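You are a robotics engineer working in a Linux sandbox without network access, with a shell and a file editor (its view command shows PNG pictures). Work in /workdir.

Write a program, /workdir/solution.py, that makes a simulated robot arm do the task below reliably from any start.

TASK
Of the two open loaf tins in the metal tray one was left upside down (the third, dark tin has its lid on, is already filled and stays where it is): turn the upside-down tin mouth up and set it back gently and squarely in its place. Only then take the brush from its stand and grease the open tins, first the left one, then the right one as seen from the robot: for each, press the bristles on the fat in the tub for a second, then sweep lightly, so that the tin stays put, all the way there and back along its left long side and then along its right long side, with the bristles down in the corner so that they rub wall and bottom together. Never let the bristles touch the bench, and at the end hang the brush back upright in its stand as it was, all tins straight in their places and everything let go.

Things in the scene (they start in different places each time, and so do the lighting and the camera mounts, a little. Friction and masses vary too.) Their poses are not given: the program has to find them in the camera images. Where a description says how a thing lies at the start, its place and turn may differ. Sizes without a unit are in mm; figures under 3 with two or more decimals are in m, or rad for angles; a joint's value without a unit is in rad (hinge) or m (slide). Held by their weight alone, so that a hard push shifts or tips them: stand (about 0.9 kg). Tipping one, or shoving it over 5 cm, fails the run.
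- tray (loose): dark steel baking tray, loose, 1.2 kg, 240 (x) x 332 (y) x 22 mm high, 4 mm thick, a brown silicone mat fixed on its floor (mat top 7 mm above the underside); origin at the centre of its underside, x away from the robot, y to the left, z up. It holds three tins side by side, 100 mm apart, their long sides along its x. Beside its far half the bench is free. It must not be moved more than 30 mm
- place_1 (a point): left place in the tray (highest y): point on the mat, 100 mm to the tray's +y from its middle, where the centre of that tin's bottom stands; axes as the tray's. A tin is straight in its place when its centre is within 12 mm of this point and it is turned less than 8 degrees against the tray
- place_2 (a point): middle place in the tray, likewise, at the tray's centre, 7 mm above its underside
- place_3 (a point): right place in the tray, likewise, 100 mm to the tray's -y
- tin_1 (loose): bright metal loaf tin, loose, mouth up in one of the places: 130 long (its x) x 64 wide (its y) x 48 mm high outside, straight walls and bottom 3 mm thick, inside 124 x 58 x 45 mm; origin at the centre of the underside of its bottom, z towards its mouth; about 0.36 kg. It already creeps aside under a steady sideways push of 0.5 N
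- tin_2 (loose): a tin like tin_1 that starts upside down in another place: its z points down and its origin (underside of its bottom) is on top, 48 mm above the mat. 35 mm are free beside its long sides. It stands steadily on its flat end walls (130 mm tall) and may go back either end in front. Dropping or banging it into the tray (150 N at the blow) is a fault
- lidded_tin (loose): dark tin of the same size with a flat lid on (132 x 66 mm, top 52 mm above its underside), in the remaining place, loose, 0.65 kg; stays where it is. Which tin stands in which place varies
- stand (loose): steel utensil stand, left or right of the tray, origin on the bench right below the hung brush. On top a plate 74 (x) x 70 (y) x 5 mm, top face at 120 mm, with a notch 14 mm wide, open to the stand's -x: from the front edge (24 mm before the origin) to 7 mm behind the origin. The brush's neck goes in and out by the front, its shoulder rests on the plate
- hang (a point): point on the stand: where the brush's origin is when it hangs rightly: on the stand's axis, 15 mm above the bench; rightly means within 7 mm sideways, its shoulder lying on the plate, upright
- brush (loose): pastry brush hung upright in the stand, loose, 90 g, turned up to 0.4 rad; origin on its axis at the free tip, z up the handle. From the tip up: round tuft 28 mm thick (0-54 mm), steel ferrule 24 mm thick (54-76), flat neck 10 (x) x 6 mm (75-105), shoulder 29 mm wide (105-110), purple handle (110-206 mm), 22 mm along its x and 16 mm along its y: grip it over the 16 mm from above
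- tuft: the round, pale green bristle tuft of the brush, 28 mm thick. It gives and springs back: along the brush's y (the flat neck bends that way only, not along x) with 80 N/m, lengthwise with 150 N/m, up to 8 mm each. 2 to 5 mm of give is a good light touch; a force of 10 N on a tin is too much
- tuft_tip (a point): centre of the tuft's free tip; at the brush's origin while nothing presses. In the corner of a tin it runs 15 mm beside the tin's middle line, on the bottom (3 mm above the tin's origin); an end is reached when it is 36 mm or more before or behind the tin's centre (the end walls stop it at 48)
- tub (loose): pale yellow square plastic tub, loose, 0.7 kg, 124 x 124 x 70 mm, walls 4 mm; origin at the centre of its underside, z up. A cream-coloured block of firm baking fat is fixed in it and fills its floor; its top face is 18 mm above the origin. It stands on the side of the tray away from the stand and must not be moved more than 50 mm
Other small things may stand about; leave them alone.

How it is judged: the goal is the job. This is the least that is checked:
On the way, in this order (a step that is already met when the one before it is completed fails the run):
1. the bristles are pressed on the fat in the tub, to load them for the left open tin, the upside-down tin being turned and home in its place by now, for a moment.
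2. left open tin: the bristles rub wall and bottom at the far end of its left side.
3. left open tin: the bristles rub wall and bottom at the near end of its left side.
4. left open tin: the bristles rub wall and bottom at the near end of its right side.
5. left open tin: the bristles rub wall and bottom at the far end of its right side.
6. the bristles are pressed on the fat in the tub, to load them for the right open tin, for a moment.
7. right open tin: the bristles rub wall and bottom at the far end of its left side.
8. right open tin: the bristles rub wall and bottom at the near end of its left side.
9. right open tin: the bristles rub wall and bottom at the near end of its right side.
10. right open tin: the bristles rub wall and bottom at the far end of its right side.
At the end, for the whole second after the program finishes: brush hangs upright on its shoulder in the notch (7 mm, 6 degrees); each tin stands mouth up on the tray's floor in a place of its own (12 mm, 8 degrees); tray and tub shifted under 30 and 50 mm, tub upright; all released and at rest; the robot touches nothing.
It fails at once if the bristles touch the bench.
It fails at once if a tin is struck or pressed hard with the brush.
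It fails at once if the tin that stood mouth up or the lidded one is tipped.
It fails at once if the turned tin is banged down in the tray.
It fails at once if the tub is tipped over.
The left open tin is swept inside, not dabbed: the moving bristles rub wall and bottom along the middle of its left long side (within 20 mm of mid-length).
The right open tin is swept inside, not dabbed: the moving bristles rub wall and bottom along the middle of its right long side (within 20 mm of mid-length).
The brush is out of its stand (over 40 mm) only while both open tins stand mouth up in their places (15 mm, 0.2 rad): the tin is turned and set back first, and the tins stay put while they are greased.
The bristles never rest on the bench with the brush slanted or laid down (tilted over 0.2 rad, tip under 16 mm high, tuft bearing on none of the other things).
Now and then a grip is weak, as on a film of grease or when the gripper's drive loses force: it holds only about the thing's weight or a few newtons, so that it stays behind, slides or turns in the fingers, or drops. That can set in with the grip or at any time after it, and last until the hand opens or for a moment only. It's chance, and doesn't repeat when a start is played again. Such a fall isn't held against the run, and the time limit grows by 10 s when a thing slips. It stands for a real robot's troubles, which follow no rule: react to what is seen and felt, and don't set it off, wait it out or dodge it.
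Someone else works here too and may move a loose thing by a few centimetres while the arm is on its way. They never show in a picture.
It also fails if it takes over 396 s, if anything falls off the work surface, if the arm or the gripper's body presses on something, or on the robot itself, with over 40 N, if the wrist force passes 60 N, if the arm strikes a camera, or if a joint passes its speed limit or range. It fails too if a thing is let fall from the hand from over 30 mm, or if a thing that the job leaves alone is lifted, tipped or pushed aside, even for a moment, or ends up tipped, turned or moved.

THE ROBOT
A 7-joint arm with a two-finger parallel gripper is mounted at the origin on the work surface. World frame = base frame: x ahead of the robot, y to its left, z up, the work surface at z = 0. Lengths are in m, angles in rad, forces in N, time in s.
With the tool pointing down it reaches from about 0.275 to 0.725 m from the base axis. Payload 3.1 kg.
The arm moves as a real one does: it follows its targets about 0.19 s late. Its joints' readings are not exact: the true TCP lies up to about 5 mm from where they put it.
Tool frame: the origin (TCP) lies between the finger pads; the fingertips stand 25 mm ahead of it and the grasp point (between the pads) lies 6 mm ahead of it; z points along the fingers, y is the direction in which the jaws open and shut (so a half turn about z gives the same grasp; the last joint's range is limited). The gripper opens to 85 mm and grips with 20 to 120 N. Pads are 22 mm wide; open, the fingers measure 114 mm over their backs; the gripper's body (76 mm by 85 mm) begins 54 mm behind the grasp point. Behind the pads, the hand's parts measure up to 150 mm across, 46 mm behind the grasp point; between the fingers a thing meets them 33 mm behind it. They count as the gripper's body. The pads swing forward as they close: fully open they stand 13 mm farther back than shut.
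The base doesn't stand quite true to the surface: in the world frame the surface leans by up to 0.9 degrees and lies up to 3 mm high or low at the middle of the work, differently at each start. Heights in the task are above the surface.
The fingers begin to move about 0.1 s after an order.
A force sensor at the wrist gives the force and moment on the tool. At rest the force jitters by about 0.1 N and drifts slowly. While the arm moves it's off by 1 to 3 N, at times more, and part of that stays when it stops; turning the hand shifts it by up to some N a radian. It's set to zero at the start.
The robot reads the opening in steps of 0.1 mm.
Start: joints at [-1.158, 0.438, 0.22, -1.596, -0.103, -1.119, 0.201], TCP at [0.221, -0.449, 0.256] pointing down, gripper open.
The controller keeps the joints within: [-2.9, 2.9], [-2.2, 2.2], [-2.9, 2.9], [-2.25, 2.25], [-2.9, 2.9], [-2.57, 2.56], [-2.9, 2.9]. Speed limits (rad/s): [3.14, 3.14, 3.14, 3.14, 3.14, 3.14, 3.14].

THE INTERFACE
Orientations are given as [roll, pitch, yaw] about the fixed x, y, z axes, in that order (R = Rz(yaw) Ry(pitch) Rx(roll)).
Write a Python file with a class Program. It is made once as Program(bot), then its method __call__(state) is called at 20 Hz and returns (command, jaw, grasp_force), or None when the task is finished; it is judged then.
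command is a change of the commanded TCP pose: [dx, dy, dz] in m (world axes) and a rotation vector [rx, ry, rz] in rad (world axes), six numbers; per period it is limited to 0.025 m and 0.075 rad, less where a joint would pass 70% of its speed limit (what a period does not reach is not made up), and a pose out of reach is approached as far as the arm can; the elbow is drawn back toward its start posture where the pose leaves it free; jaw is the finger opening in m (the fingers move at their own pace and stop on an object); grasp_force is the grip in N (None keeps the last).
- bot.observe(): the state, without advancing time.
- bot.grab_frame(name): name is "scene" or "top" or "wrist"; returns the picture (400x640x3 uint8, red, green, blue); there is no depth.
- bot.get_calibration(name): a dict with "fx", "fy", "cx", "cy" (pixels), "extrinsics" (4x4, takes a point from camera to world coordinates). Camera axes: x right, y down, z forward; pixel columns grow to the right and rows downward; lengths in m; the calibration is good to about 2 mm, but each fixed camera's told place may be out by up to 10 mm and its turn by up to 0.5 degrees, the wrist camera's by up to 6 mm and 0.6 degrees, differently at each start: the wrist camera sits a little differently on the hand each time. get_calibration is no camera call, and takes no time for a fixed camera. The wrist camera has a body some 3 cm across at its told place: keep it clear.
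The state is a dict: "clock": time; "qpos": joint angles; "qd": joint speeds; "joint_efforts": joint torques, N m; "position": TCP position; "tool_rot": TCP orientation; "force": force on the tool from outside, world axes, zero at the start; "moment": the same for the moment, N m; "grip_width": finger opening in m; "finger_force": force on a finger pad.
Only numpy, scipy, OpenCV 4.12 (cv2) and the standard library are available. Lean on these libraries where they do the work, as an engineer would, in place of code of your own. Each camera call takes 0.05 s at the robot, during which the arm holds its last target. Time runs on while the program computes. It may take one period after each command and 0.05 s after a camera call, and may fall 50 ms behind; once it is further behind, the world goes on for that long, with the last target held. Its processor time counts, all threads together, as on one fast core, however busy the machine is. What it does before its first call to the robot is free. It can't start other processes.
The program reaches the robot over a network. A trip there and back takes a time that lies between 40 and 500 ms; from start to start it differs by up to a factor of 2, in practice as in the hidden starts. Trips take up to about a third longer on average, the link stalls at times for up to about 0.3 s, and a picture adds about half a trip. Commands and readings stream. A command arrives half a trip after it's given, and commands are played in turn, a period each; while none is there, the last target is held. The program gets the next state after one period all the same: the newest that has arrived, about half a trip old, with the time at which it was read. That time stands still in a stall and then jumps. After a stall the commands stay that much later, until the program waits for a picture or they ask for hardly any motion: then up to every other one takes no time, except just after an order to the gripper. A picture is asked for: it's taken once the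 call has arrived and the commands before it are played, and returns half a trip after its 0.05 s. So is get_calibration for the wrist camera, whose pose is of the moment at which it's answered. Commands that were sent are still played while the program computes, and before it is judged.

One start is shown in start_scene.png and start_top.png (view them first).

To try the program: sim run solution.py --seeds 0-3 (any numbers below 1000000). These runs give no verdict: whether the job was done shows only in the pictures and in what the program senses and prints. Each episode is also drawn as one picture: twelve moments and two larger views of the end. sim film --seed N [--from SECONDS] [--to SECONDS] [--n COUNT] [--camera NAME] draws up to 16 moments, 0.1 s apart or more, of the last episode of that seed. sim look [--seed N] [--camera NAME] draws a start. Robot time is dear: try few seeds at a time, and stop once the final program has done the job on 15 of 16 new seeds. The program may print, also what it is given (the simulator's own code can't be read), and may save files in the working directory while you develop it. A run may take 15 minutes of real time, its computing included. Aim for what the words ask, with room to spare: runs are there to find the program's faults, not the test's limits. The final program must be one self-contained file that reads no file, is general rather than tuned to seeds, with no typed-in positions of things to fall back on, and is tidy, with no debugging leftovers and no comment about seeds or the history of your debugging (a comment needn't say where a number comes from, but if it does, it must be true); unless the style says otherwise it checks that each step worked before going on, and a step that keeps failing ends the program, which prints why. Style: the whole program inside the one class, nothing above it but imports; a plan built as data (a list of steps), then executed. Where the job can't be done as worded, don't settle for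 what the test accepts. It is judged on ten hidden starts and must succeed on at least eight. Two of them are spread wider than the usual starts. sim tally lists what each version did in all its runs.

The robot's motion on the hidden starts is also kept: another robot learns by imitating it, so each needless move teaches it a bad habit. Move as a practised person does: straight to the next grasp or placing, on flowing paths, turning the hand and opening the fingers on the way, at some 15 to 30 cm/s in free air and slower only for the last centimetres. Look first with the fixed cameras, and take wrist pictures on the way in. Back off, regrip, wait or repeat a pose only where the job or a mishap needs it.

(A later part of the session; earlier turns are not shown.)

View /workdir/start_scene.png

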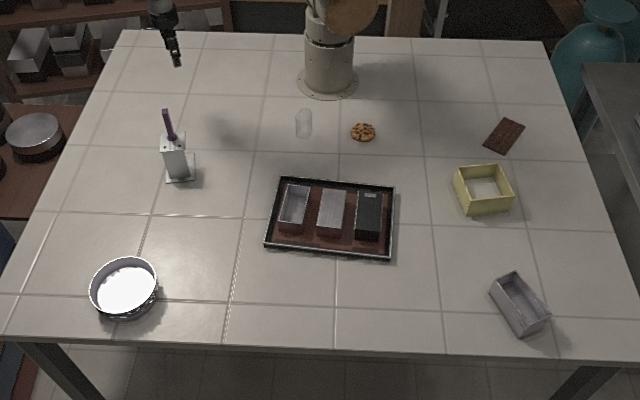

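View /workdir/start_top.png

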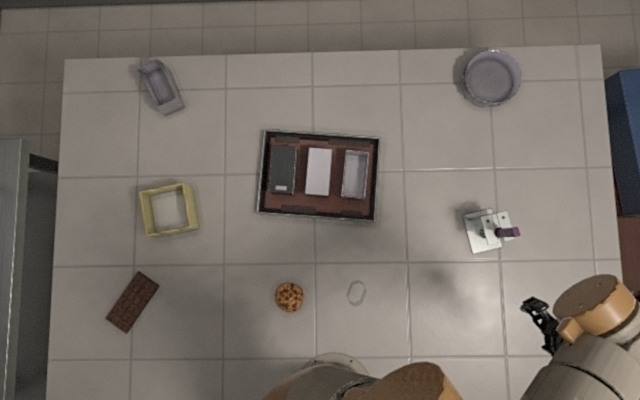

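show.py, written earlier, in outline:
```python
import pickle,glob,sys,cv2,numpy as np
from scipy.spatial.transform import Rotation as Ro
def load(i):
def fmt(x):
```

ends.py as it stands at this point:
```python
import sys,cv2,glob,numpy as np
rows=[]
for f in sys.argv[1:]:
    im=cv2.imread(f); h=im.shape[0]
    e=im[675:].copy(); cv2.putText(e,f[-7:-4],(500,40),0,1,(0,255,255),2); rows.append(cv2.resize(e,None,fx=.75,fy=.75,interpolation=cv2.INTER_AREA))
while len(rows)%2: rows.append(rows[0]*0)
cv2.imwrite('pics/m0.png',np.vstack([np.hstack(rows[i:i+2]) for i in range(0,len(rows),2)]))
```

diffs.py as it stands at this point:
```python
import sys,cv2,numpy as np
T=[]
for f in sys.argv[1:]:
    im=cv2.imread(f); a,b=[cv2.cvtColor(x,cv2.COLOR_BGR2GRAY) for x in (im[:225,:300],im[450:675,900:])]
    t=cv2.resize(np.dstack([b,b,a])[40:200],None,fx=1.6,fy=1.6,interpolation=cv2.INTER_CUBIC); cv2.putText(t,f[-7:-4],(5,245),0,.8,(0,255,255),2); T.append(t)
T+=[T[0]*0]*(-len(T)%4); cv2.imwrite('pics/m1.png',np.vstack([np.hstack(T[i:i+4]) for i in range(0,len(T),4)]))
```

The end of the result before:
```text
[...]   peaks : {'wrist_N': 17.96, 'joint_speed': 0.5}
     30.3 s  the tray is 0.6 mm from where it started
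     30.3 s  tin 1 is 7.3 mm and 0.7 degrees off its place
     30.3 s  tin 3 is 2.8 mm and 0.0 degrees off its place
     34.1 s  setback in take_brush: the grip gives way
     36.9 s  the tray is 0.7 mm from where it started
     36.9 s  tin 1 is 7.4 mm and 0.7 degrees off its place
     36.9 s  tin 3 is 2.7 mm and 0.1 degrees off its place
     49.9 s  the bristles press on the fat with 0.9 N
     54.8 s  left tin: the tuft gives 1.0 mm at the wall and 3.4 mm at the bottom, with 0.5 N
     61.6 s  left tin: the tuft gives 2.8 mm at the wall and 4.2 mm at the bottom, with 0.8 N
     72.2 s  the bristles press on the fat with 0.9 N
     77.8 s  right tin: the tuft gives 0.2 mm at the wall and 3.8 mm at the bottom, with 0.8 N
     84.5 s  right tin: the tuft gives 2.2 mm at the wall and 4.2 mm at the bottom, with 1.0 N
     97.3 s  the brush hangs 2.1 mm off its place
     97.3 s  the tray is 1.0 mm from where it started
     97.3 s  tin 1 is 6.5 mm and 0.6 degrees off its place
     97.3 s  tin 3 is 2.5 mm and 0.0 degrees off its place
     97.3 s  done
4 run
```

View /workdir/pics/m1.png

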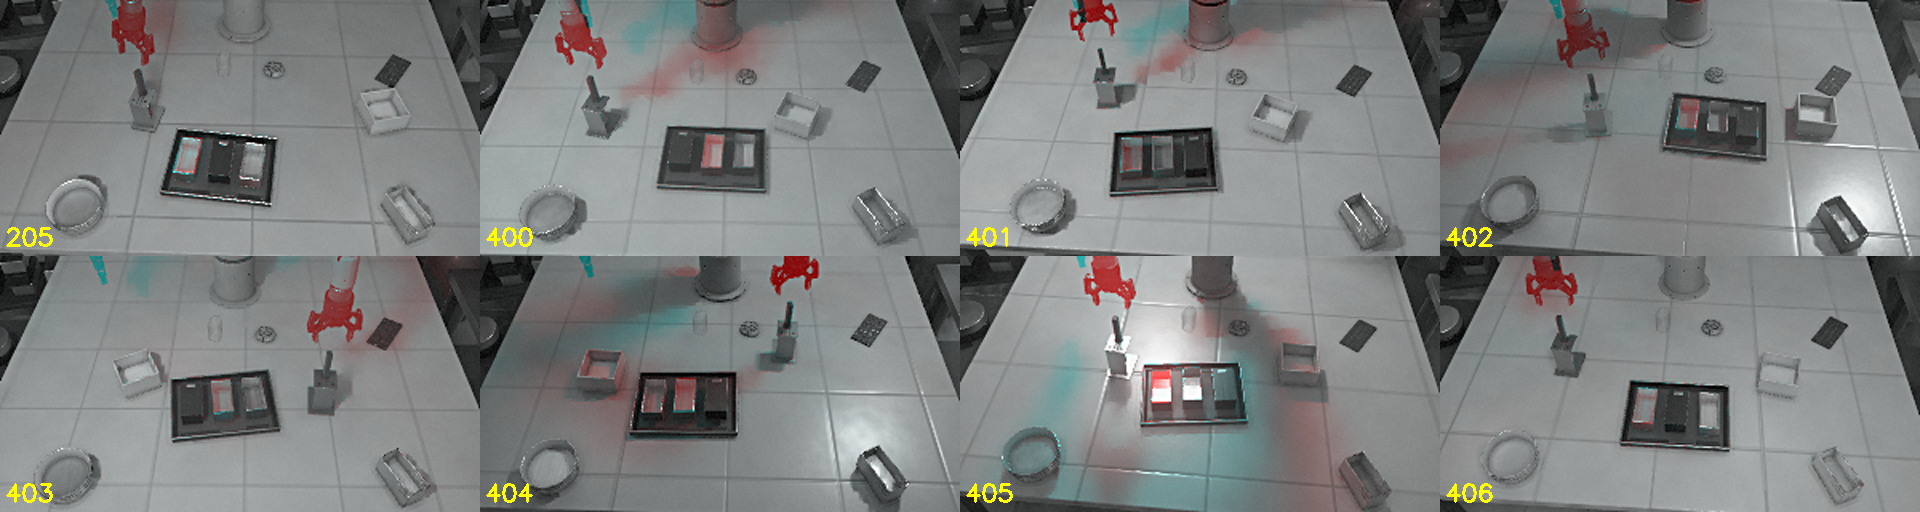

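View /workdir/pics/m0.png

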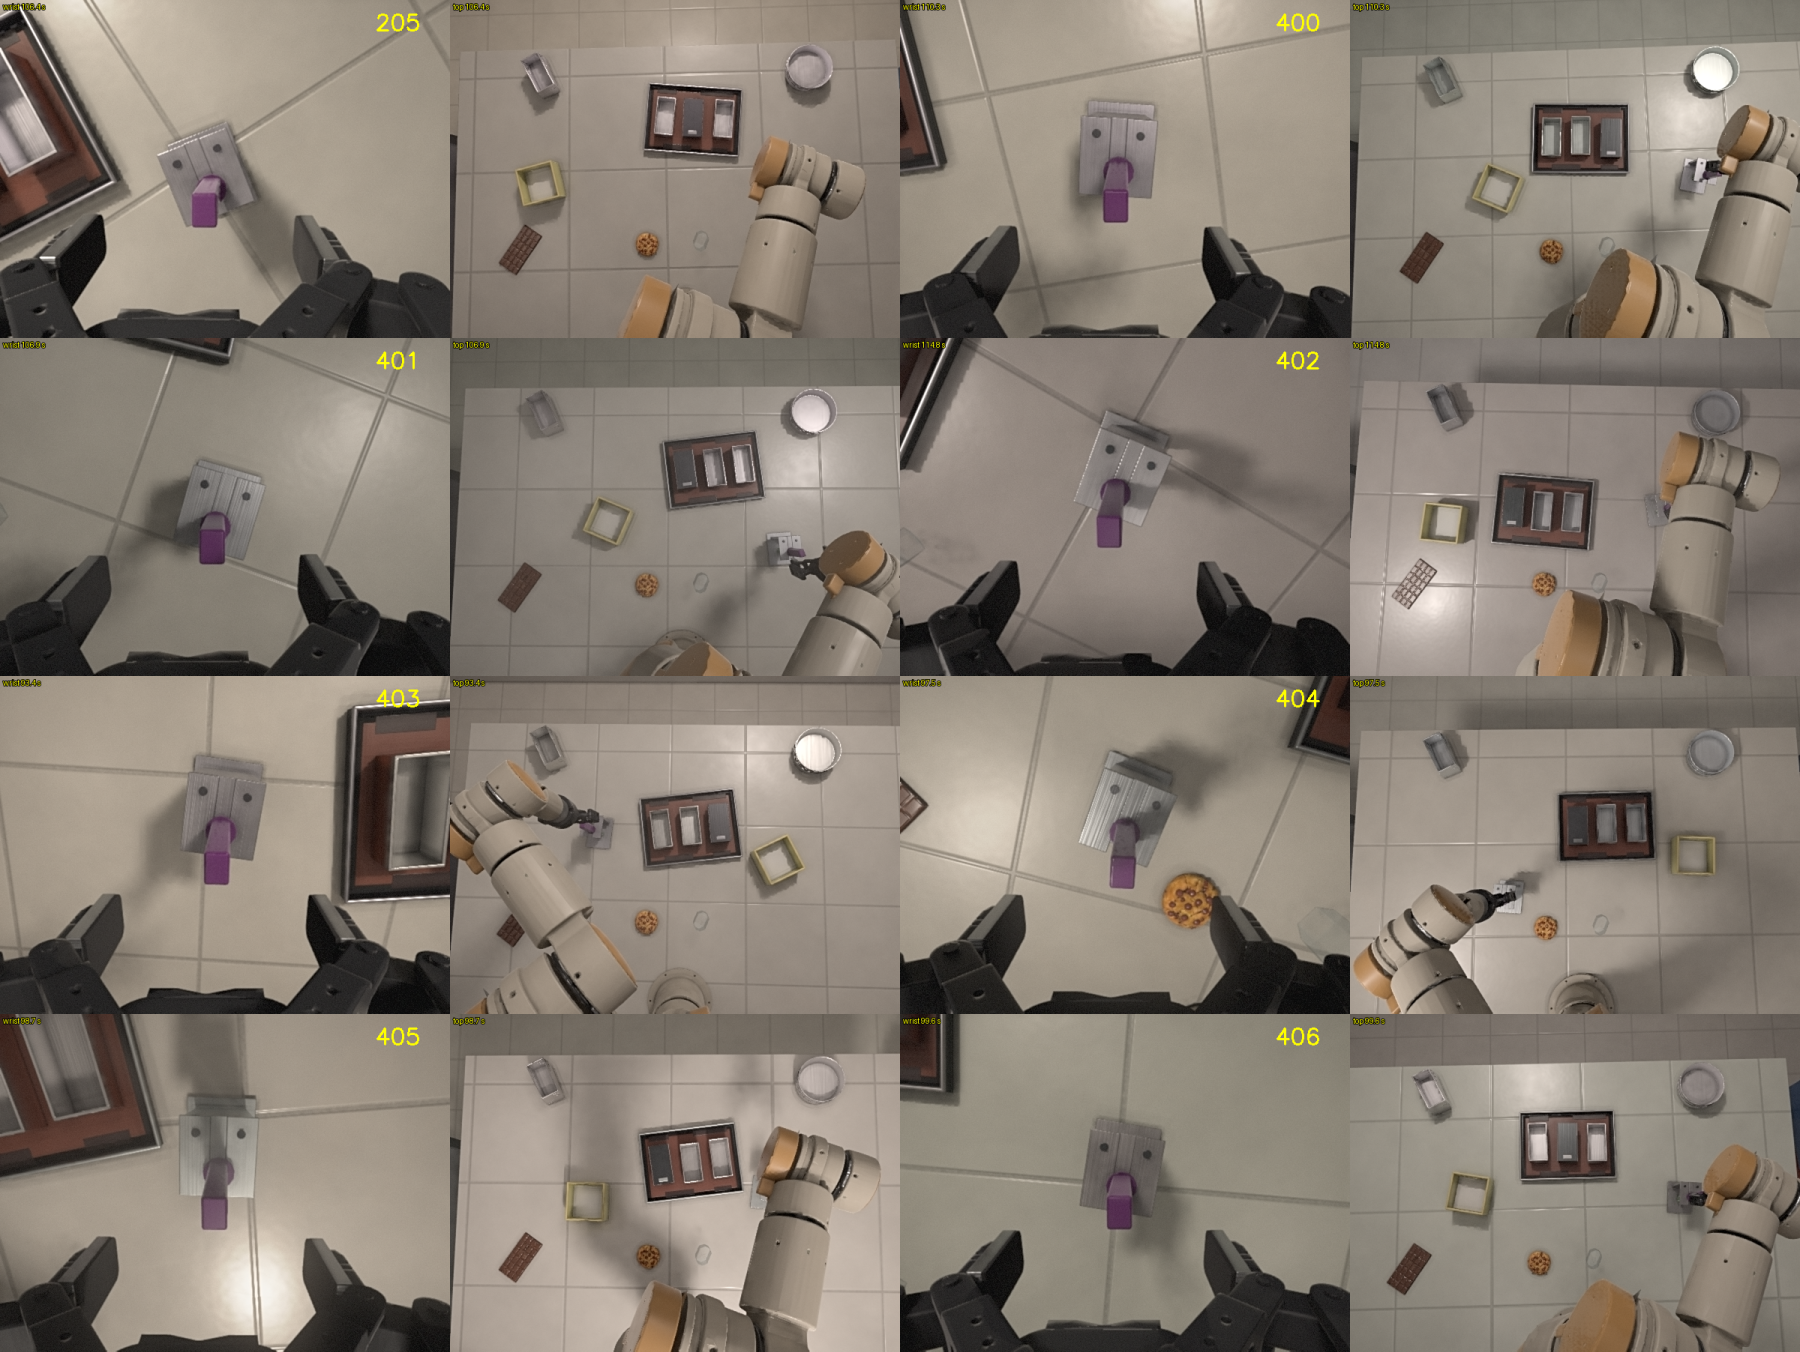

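```bash
cd /workdir && python3 - <<'E'
from show import *
from collections import Counter
F=sorted(glob.glob('data/run_*.pkl')); F=F[[i for i,f in enumerate(F) if f.endswith(('2c6d.pkl','0b51.pkl'))][0]:]
C=Counter()
for f in F:
    S=load(f[-8:-4])['states']; seg=[]
    for st,tg,j in S+[(None,None,1)]:
        if j==0: seg.append(st); continue
        ff=np.array([s['finger_force'] for s in seg]); w=np.array([s['grip_width'] for s in seg])*1e3
        if len(seg) and ff.max()>55:
            i=min(np.argmax(ff>55.25)+1,len(w)-1); firm=ff[i:]>39
            key=('brush' if w[i]<30 else 'tin','slack' if not firm.all() else 'drop %.1f'%(w[i]-w[i:].min())); C[key]+=1
            if key[1] not in('drop 0.0','drop 0.1'): print(f[-8:-4],key,'%.1f'%seg[i]['clock'],ff[i:].min().round())
        seg=[]
print(C)
E
```

```bash
cd /workdir && md5sum solution.py; for s in 407-410 411-415; do sim run solution.py --seeds $s | tee -a final.txt | sed 's/(forces smoothed.*limit)//' | grep -v -e drawn -e printed; done; F=$(grep -o '/workdir/pics/film.*png' final.txt | tail -9); python3 ends.py $F; python3 diffs.py $F
```

View /workdir/pics/m1.png

View /workdir/pics/m0.png

```text
fa3b ('brush', 'slack') 9.1 31.0
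a1dd ('tin', 'slack') 20.7 0.0
c063 ('tin', 'slack') 8.2 0.0
811c ('brush', 'slack') 8.4 11.0
e043 ('brush', 'slack') 6.2 8.0
373d ('brush', 'slack') 7.6 15.0
bc65 ('tin', 'slack') 7.9 37.0
Counter({('brush', 'drop 0.0'): 16, ('tin', 'drop 0.0'): 14, ('brush', 'slack'): 4, ('tin', 'slack'): 3, ('tin', 'drop 0.1'): 1})
```

```text
3c9fb1168939f4a30d82337afcda70f8  solution.py
seed 407: ran (96.47 s, 3.05 s of it while the program computed)
  peaks : {'wrist_N': 15.83, 'joint_speed': 0.53}
     31.1 s  the tray is 0.5 mm from where it started
     31.1 s  tin 2 is 5.0 mm and 1.2 degrees off its place
     31.1 s  tin 3 is 1.5 mm and 0.5 degrees off its place
     45.0 s  the bristles press on the fat with 1.5 N
     50.4 s  left tin: the tuft gives 2.4 mm at the wall and 3.9 mm at the bottom, with 0.7 N
     57.2 s  left tin: the tuft gives 2.5 mm at the wall and 3.3 mm at the bottom, with 0.3 N
     68.3 s  the bristles press on the fat with 1.1 N
     73.4 s  right tin: the tuft gives 1.8 mm at the wall and 3.5 mm at the bottom, with 0.7 N
     80.4 s  right tin: the tuft gives 2.3 mm at the wall and 3.2 mm at the bottom, with 0.8 N
     94.2 s  the brush hangs 1.9 mm off its place
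     94.2 s  the tray is 0.5 mm from where it started
     94.2 s  tin 2 is 5.3 mm and 1.1 degrees off its place
     94.2 s  tin 3 is 1.6 mm and 0.5 degrees off its place
     94.2 s  done
seed 408: ran (98.64 s, 3.77 s of it while the program computed)
  peaks : {'wrist_N': 16.56, 'joint_speed': 0.53}
     32.3 s  the tray is 0.2 mm from where it started
     32.3 s  tin 2 is 1.3 mm and 0.3 degrees off its place
     32.3 s  tin 3 is 2.8 mm and 0.4 degrees off its place
     45.6 s  the bristles press on the fat with 1.1 N
     51.8 s  left tin: the tuft gives 1.8 mm at the wall and 3.8 mm at the bottom, with 0.7 N
     58.5 s  left tin: the tuft gives 2.5 mm at the wall and 4.2 mm at the bottom, with 0.4 N
     70.2 s  the bristles press on the fat with 1.0 N
     76.1 s  right tin: the tuft gives 1.9 mm at the wall and 3.0 mm at the bottom, with 0.9 N
     83.2 s  right tin: the tuft gives 2.6 mm at the wall and 4.0 mm at the bottom, with 0.9 N
     96.4 s  the brush hangs 1.5 mm off its place
     96.4 s  the tray is 0.2 mm from where it started
     96.4 s  tin 2 is 1.3 mm and 0.2 degrees off its place
     96.4 s  tin 3 is 2.8 mm and 0.5 degrees off its place
     96.4 s  done
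seed 409: ran (96.12 s, 3.81 s of it while the program computed)
  peaks : {'wrist_N': 13.45, 'joint_speed': 0.51}
     31.3 s  the tray is 1.0 mm from where it started
     31.3 s  tin 1 is 4.5 mm and 1.2 degrees off its place
     31.3 s  tin 2 is 1.2 mm and 0.3 degrees off its place
     44.5 s  the bristles press on the fat with 1.0 N
     50.0 s  left tin: the tuft gives 1.6 mm at the wall and 3.9 mm at the bottom, with 1.1 N
     56.8 s  left tin: the tuft gives 2.7 mm at the wall and 4.1 mm at the bottom, with 0.8 N
     68.0 s  the bristles press on the fat with 1.2 N
     73.9 s  right tin: the tuft gives 0.3 mm at the wall and 4.1 mm at the bottom, with 0.9 N
     80.6 s  right tin: the tuft gives 1.3 mm at the wall and 4.5 mm at the bottom, with 1.0 N
     93.8 s  the brush hangs 2.4 mm off its place
     93.8 s  the tray is 1.0 mm from where it started
     93.8 s  tin 1 is 4.4 mm and 1.2 degrees off its place
     93.8 s  tin 2 is 1.2 mm and 0.3 degrees off its place
     93.8 s  done
seed 410: ran (95.88 s, 3.79 s of it while the program computed)
  peaks : {'wrist_N': 13.45, 'joint_speed': 0.49}
     32.3 s  the tray is 0.6 mm from where it started
     32.3 s  tin 1 is 0.6 mm and 0.1 degrees off its place
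     32.3 s  tin 3 is 6.4 mm and 0.3 degrees off its place
     45.7 s  the bristles press on the fat with 1.0 N
     50.8 s  left tin: the tuft gives 0.3 mm at the wall and 3.5 mm at the bottom, with 0.8 N
     57.7 s  left tin: the tuft gives 2.9 mm at the wall and 3.1 mm at the bottom, with 0.9 N
     68.3 s  the bristles press on the fat with 1.0 N
     74.1 s  right tin: the tuft gives 0.7 mm at the wall and 3.7 mm at the bottom, with 0.7 N
     81.0 s  right tin: the tuft gives 1.5 mm at the wall and 3.7 mm at the bottom, with 0.8 N
     93.5 s  the brush hangs 1.6 mm off its place
     93.5 s  the tray is 0.7 mm from where it started
     93.5 s  tin 1 is 0.6 mm and 0.2 degrees off its place
     93.5 s  tin 3 is 6.4 mm and 0.5 degrees off its place
     93.5 s  done
4 run
seed 411: ran (92.41 s, 3.55 s of it while the program computed)
  peaks : {'wrist_N': 10.09, 'joint_speed': 0.56}
     30.8 s  the tray is 0.7 mm from where it started
     30.8 s  tin 1 is 4.5 mm and 1.1 degrees off its place
     30.8 s  tin 3 is 1.3 mm and 0.3 degrees off its place
     43.5 s  the bristles press on the fat with 0.7 N
     48.2 s  left tin: the tuft gives 2.3 mm at the wall and 3.4 mm at the bottom, with 0.4 N
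     55.0 s  left tin: the tuft gives 2.9 mm at the wall and 3.4 mm at the bottom, with 0.3 N
     65.3 s  the bristles press on the fat with 0.7 N
     70.8 s  right tin: the tuft gives 0.5 mm at the wall and 3.6 mm at the bottom, with 0.5 N
     77.5 s  right tin: the tuft gives 2.6 mm at the wall and 3.8 mm at the bottom, with 0.4 N
     90.2 s  the brush hangs 0.9 mm off its place
     90.2 s  the tray is 0.7 mm from where it started
     90.2 s  tin 1 is 4.4 mm and 1.3 degrees off its place
     90.2 s  tin 3 is 0.8 mm and 0.2 degrees off its place
     90.2 s  done
seed 412: ran (95.57 s, 4.35 s of it while the program computed)
  peaks : {'wrist_N': 13.84, 'joint_speed': 0.55}
     23.5 s  setback in turn_tin: the grip gives way
     32.0 s  the tray is 4.1 mm from where it started
     32.0 s  tin 2 is 2.7 mm and 1.8 degrees off its place
     32.0 s  tin 3 is 4.4 mm and 0.3 degrees off its place
     44.7 s  the bristles press on the fat with 0.9 N
     50.2 s  left tin: the tuft gives 2.0 mm at the wall and 3.3 mm at the bottom, with 0.5 N
     57.0 s  left tin: the tuft gives 2.3 mm at the wall and 3.0 mm at the bottom, with 0.1 N
     68.1 s  the bristles press on the fat with 0.9 N
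     73.3 s  right tin: the tuft gives 1.9 mm at the wall and 2.7 mm at the bottom, with 0.5 N
     80.2 s  right tin: the tuft gives 1.7 mm at the wall and 4.5 mm at the bottom, with 0.3 N
     93.3 s  the brush hangs 1.2 mm off its place
     93.3 s  the tray is 3.9 mm from where it started
     93.3 s  tin 2 is 2.5 mm and 1.6 degrees off its place
     93.3 s  tin 3 is 4.0 mm and 0.0 degrees off its place
     93.3 s  done
seed 413: ran (98.96 s, 3.62 s of it while the program computed)
  peaks : {'wrist_N': 20.46, 'joint_speed': 0.53}
     32.8 s  the tray is 0.2 mm from where it started
     32.8 s  tin 1 is 1.2 mm and 0.1 degrees off its place
     32.8 s  tin 2 is 2.9 mm and 0.6 degrees off its place
     46.9 s  the bristles press on the fat with 0.6 N
     52.5 s  left tin: the tuft gives 2.6 mm at the wall and 3.4 mm at the bottom, with 0.5 N
     59.4 s  left tin: the tuft gives 2.8 mm at the wall and 4.2 mm at the bottom, with 0.7 N
     70.3 s  the bristles press on the fat with 1.1 N
     76.1 s  right tin: the tuft gives 2.9 mm at the wall and 3.1 mm at the bottom, with 0.6 N
     83.0 s  right tin: the tuft gives 2.9 mm at the wall and 3.9 mm at the bottom, with 0.4 N
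     96.5 s  the brush hangs 1.5 mm off its place
     96.5 s  the tray is 0.2 mm from where it started
     96.5 s  tin 1 is 1.1 mm and 0.1 degrees off its place
     96.5 s  tin 2 is 2.8 mm and 0.2 degrees off its place
     96.5 s  done
seed 414: ran (100.37 s, 6.68 s of it while the program computed)
  peaks : {'wrist_N': 15.35, 'joint_speed': 0.53}
     32.6 s  the tray is 0.3 mm from where it started
     32.6 s  tin 1 is 0.8 mm and 0.6 degrees off its place
     32.6 s  tin 2 is 1.0 mm and 0.3 degrees off its place
     36.2 s  setback in take_brush: the grip gives way
     39.0 s  the tray is 0.3 mm from where it started
     39.0 s  tin 1 is 0.7 mm and 0.7 degrees off its place
     39.0 s  tin 2 is 1.0 mm and 0.4 degrees off its place
     51.3 s  the bristles press on the fat with 0.7 N
     56.3 s  left tin: the tuft gives 1.7 mm at the wall and 3.1 mm at the bottom, with -0.0 N
     63.1 s  left tin: the tuft gives 2.9 mm at the wall and 1.7 mm at the bottom, with 0.3 N
     73.6 s  the bristles press on the fat with 0.5 N
     79.1 s  right tin: the tuft gives 0.9 mm at the wall and 2.9 mm at the bottom, with 0.1 N
     85.8 s  right tin: the tuft gives 2.9 mm at the wall and 3.4 mm at the bottom, with 0.3 N
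     98.2 s  the brush hangs 2.3 mm off its place
     98.2 s  the tray is 0.3 mm from where it started
     98.2 s  tin 1 is 0.7 mm and 0.7 degrees off its place
     98.2 s  tin 2 is 0.9 mm and 0.5 degrees off its place
     98.2 s  done
seed 415: ran (107.37 s, 4.83 s of it while the program computed)
  peaks : {'wrist_N': 18.53, 'joint_speed': 0.54}
      8.2 s  setback in turn_tin: the grip gives way
     44.0 s  the tray is 0.4 mm from where it started
     44.0 s  tin 1 is 3.8 mm and 1.5 degrees off its place
     44.0 s  tin 3 is 0.7 mm and 0.5 degrees off its place
     56.5 s  the bristles press on the fat with 0.6 N
     62.3 s  left tin: the tuft gives 1.0 mm at the wall and 4.0 mm at the bottom, with 0.9 N
     69.0 s  left tin: the tuft gives 1.7 mm at the wall and 2.9 mm at the bottom, with 0.3 N
     80.3 s  the bristles press on the fat with 0.8 N
     85.2 s  right tin: the tuft gives 0.8 mm at the wall and 3.7 mm at the bottom, with 0.1 N
     91.9 s  right tin: the tuft gives 1.2 mm at the wall and 2.9 mm at the bottom, with 0.6 N
    105.1 s  the brush hangs 2.8 mm off its place
    105.1 s  the tray is 0.4 mm from where it started
    105.1 s  tin 1 is 3.8 mm and 1.5 degrees off its place
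    105.1 s  tin 3 is 0.7 mm and 0.5 degrees off its place
    105.1 s  done
5 run
```

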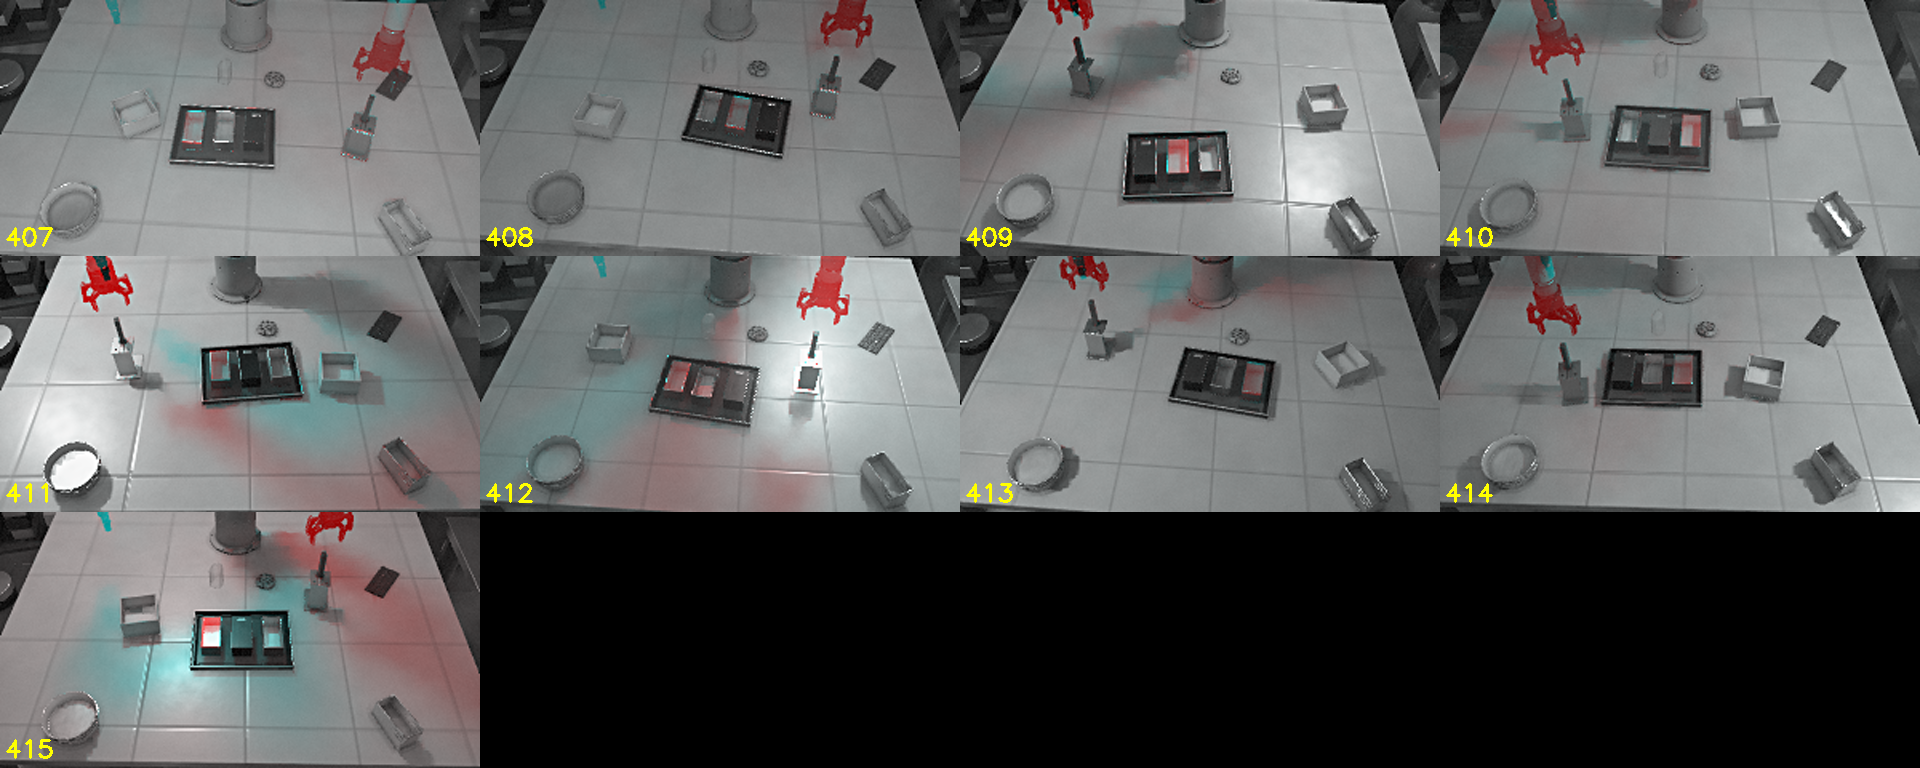

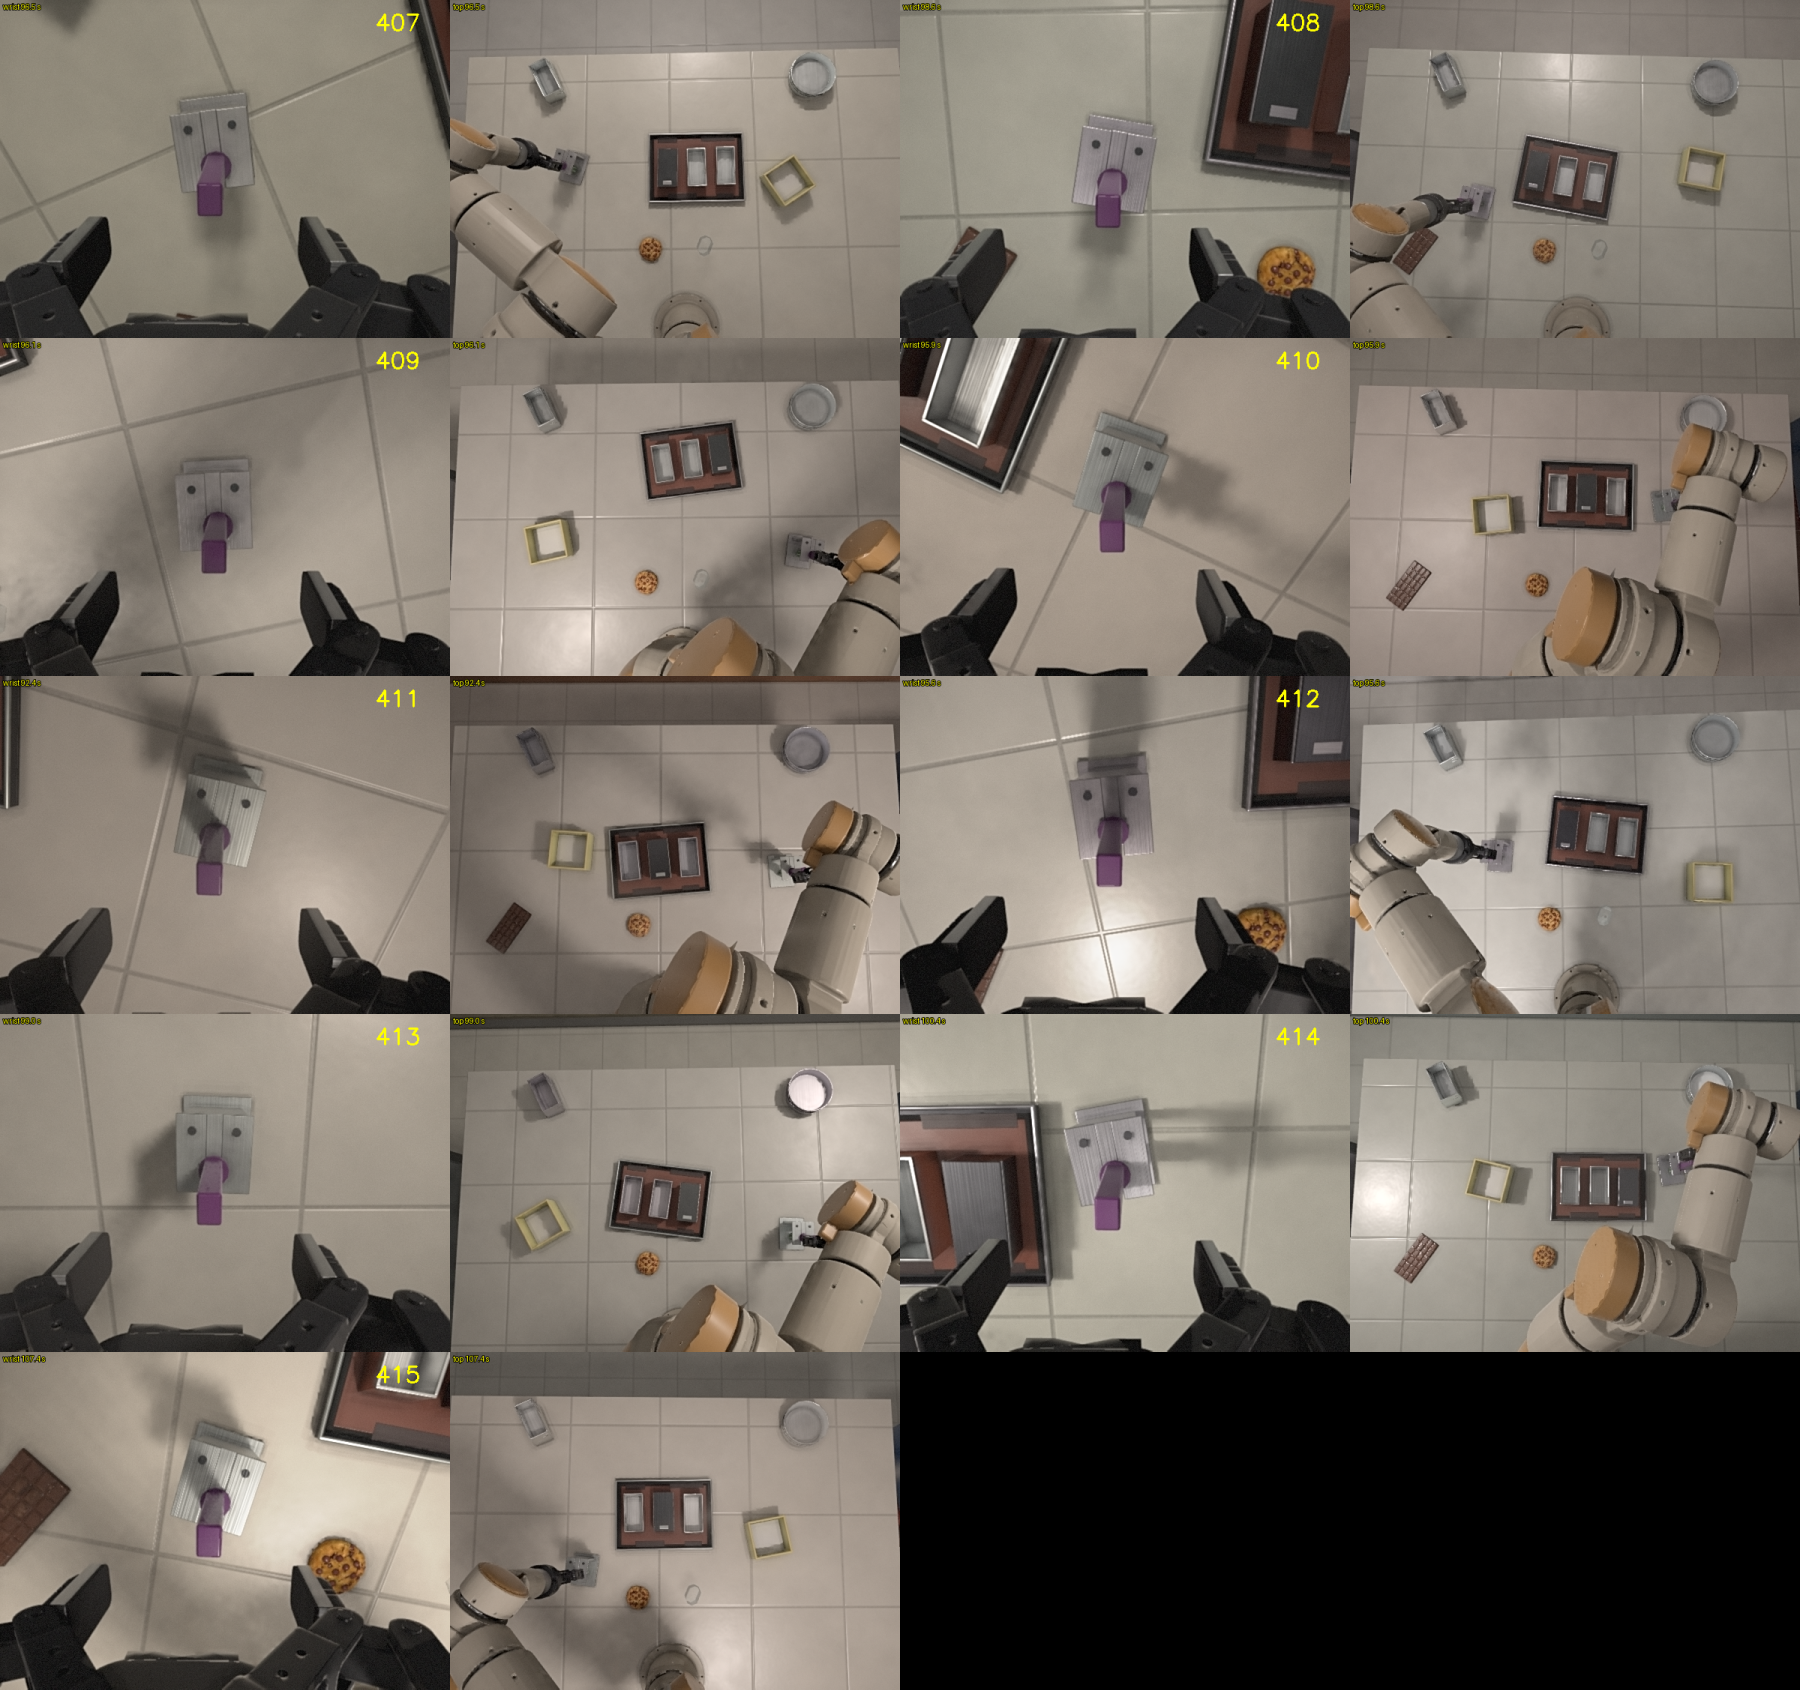

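```bash
cd /workdir && A=$(sim film --seed 402 --from 6.5 --to 24 --n 12 --camera wrist | awk '{print $2}'); B=$(sim film --seed 412 --from 22 --to 29 --n 8 --camera wrist| awk '{print $2}'); C=$(sim film --seed 415 --from 7 --to 14 --n 8 --camera wrist| awk '{print $2}'); python3 - $A $B $C <<'E'
import sys,cv2,numpy as np
I=[cv2.imread(f) for f in sys.argv[1:]]; I=[cv2.resize(i,(660,int(i.shape[0]*660/i.shape[1])),interpolation=cv2.INTER_AREA) for i in I]; h=max(i.shape[0] for i in I)
cv2.imwrite('pics/m0.png',np.hstack([np.pad(i,((0,h-i.shape[0]),(0,10),(0,0))) for i in I]))
E
sim tally | tail -25; md5sum solution.py; grep -n -i -e seed -e debug -e 'open(' solution.py; head -11 solution.py
```

View /workdir/pics/m0.png

```text
versions 1-20: 93 runs
version 21, dev.py: 1 runs, on seeds 107; peak wrist force 8 N, highest fall 0 mm, largest shift of a thing to be left alone 0 mm
version 22, dev.py: 2 runs, on seeds 110-111; peak wrist force 3 N, highest fall 0 mm, largest shift of a thing to be left alone 0 mm
version 23, dev.py: 1 runs, on seeds 113; peak wrist force 20 N, highest fall 0 mm, largest shift of a thing to be left alone 0 mm
version 24, dev.py: 2 runs, on seeds 30-31; peak wrist force 22 N, highest fall 67 mm, largest shift of a thing to be left alone 21 mm
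version 25, dev.py: 2 runs, on seeds 32-33; peak wrist force 7 N, highest fall 3 mm, largest shift of a thing to be left alone 0 mm
version 26, solution.py: 8 runs, on seeds 200-207; peak wrist force 28 N, highest fall 2 mm, largest shift of a thing to be left alone 39 mm
version 27, dev.py: 4 runs, on seeds 202,205-207; peak wrist force 16 N, highest fall 0 mm, largest shift of a thing to be left alone 0 mm
version 28, dev.py: 4 runs, on seeds 200,202,205,207; peak wrist force 13 N, highest fall 0 mm, largest shift of a thing to be left alone 0 mm
version 29, solution.py: 8 runs, on seeds 205,300-306; peak wrist force 30 N, highest fall 1 mm, largest shift of a thing to be left alone 1 mm
version 30, dev.py: 3 runs, on seeds 205,305-306; peak wrist force 33 N, highest fall 0 mm, largest shift of a thing to be left alone 1 mm
version 31, dev.py: 2 runs, on seeds 301,306; peak wrist force 2 N, highest fall 0 mm, largest shift of a thing to be left alone 0 mm
version 32, solution.py as it stands: 17 runs, on seeds 205,400-415; peak wrist force 26 N, highest fall 2 mm, largest shift of a thing to be left alone 1 mm
3c9fb1168939f4a30d82337afcda70f8  solution.py
import itertools
from collections import Counter
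from types import SimpleNamespace as Bag

import cv2
import numpy as np
from scipy.optimize import linprog
from scipy.spatial.transform import Rotation


class Program:
```

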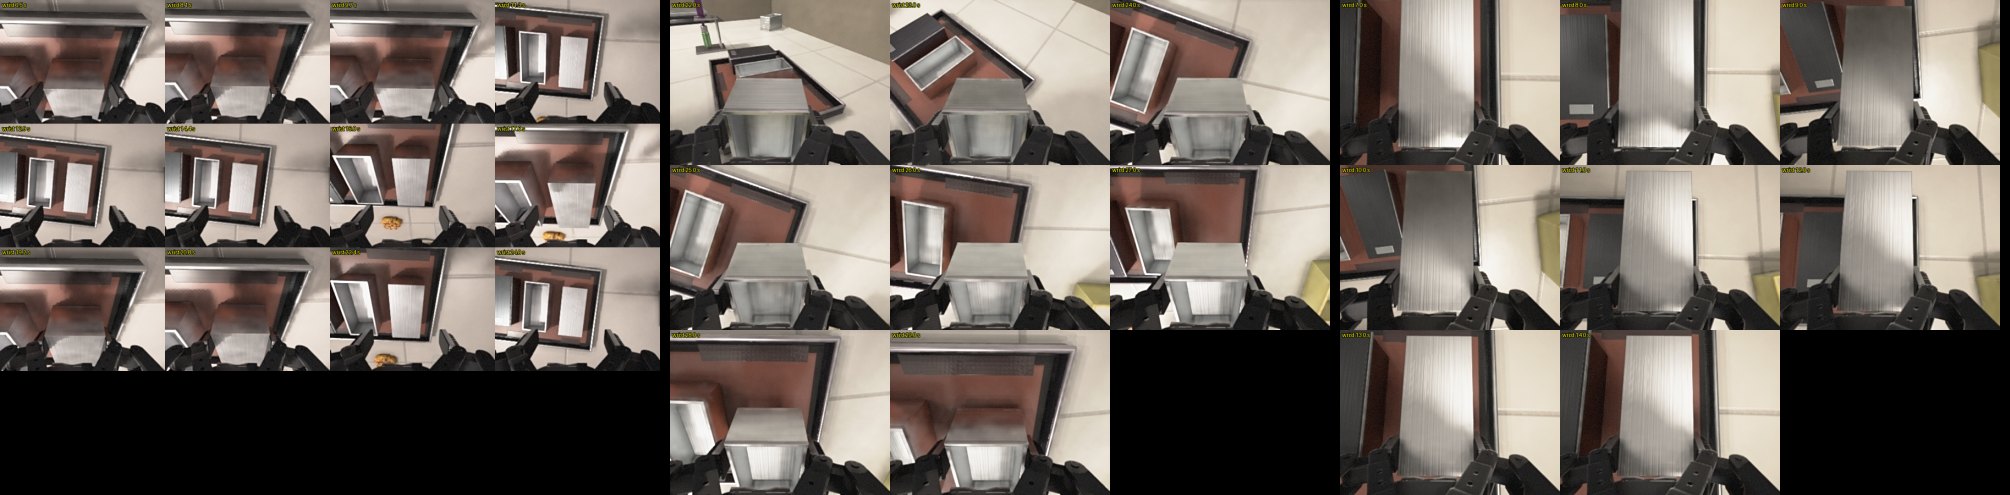

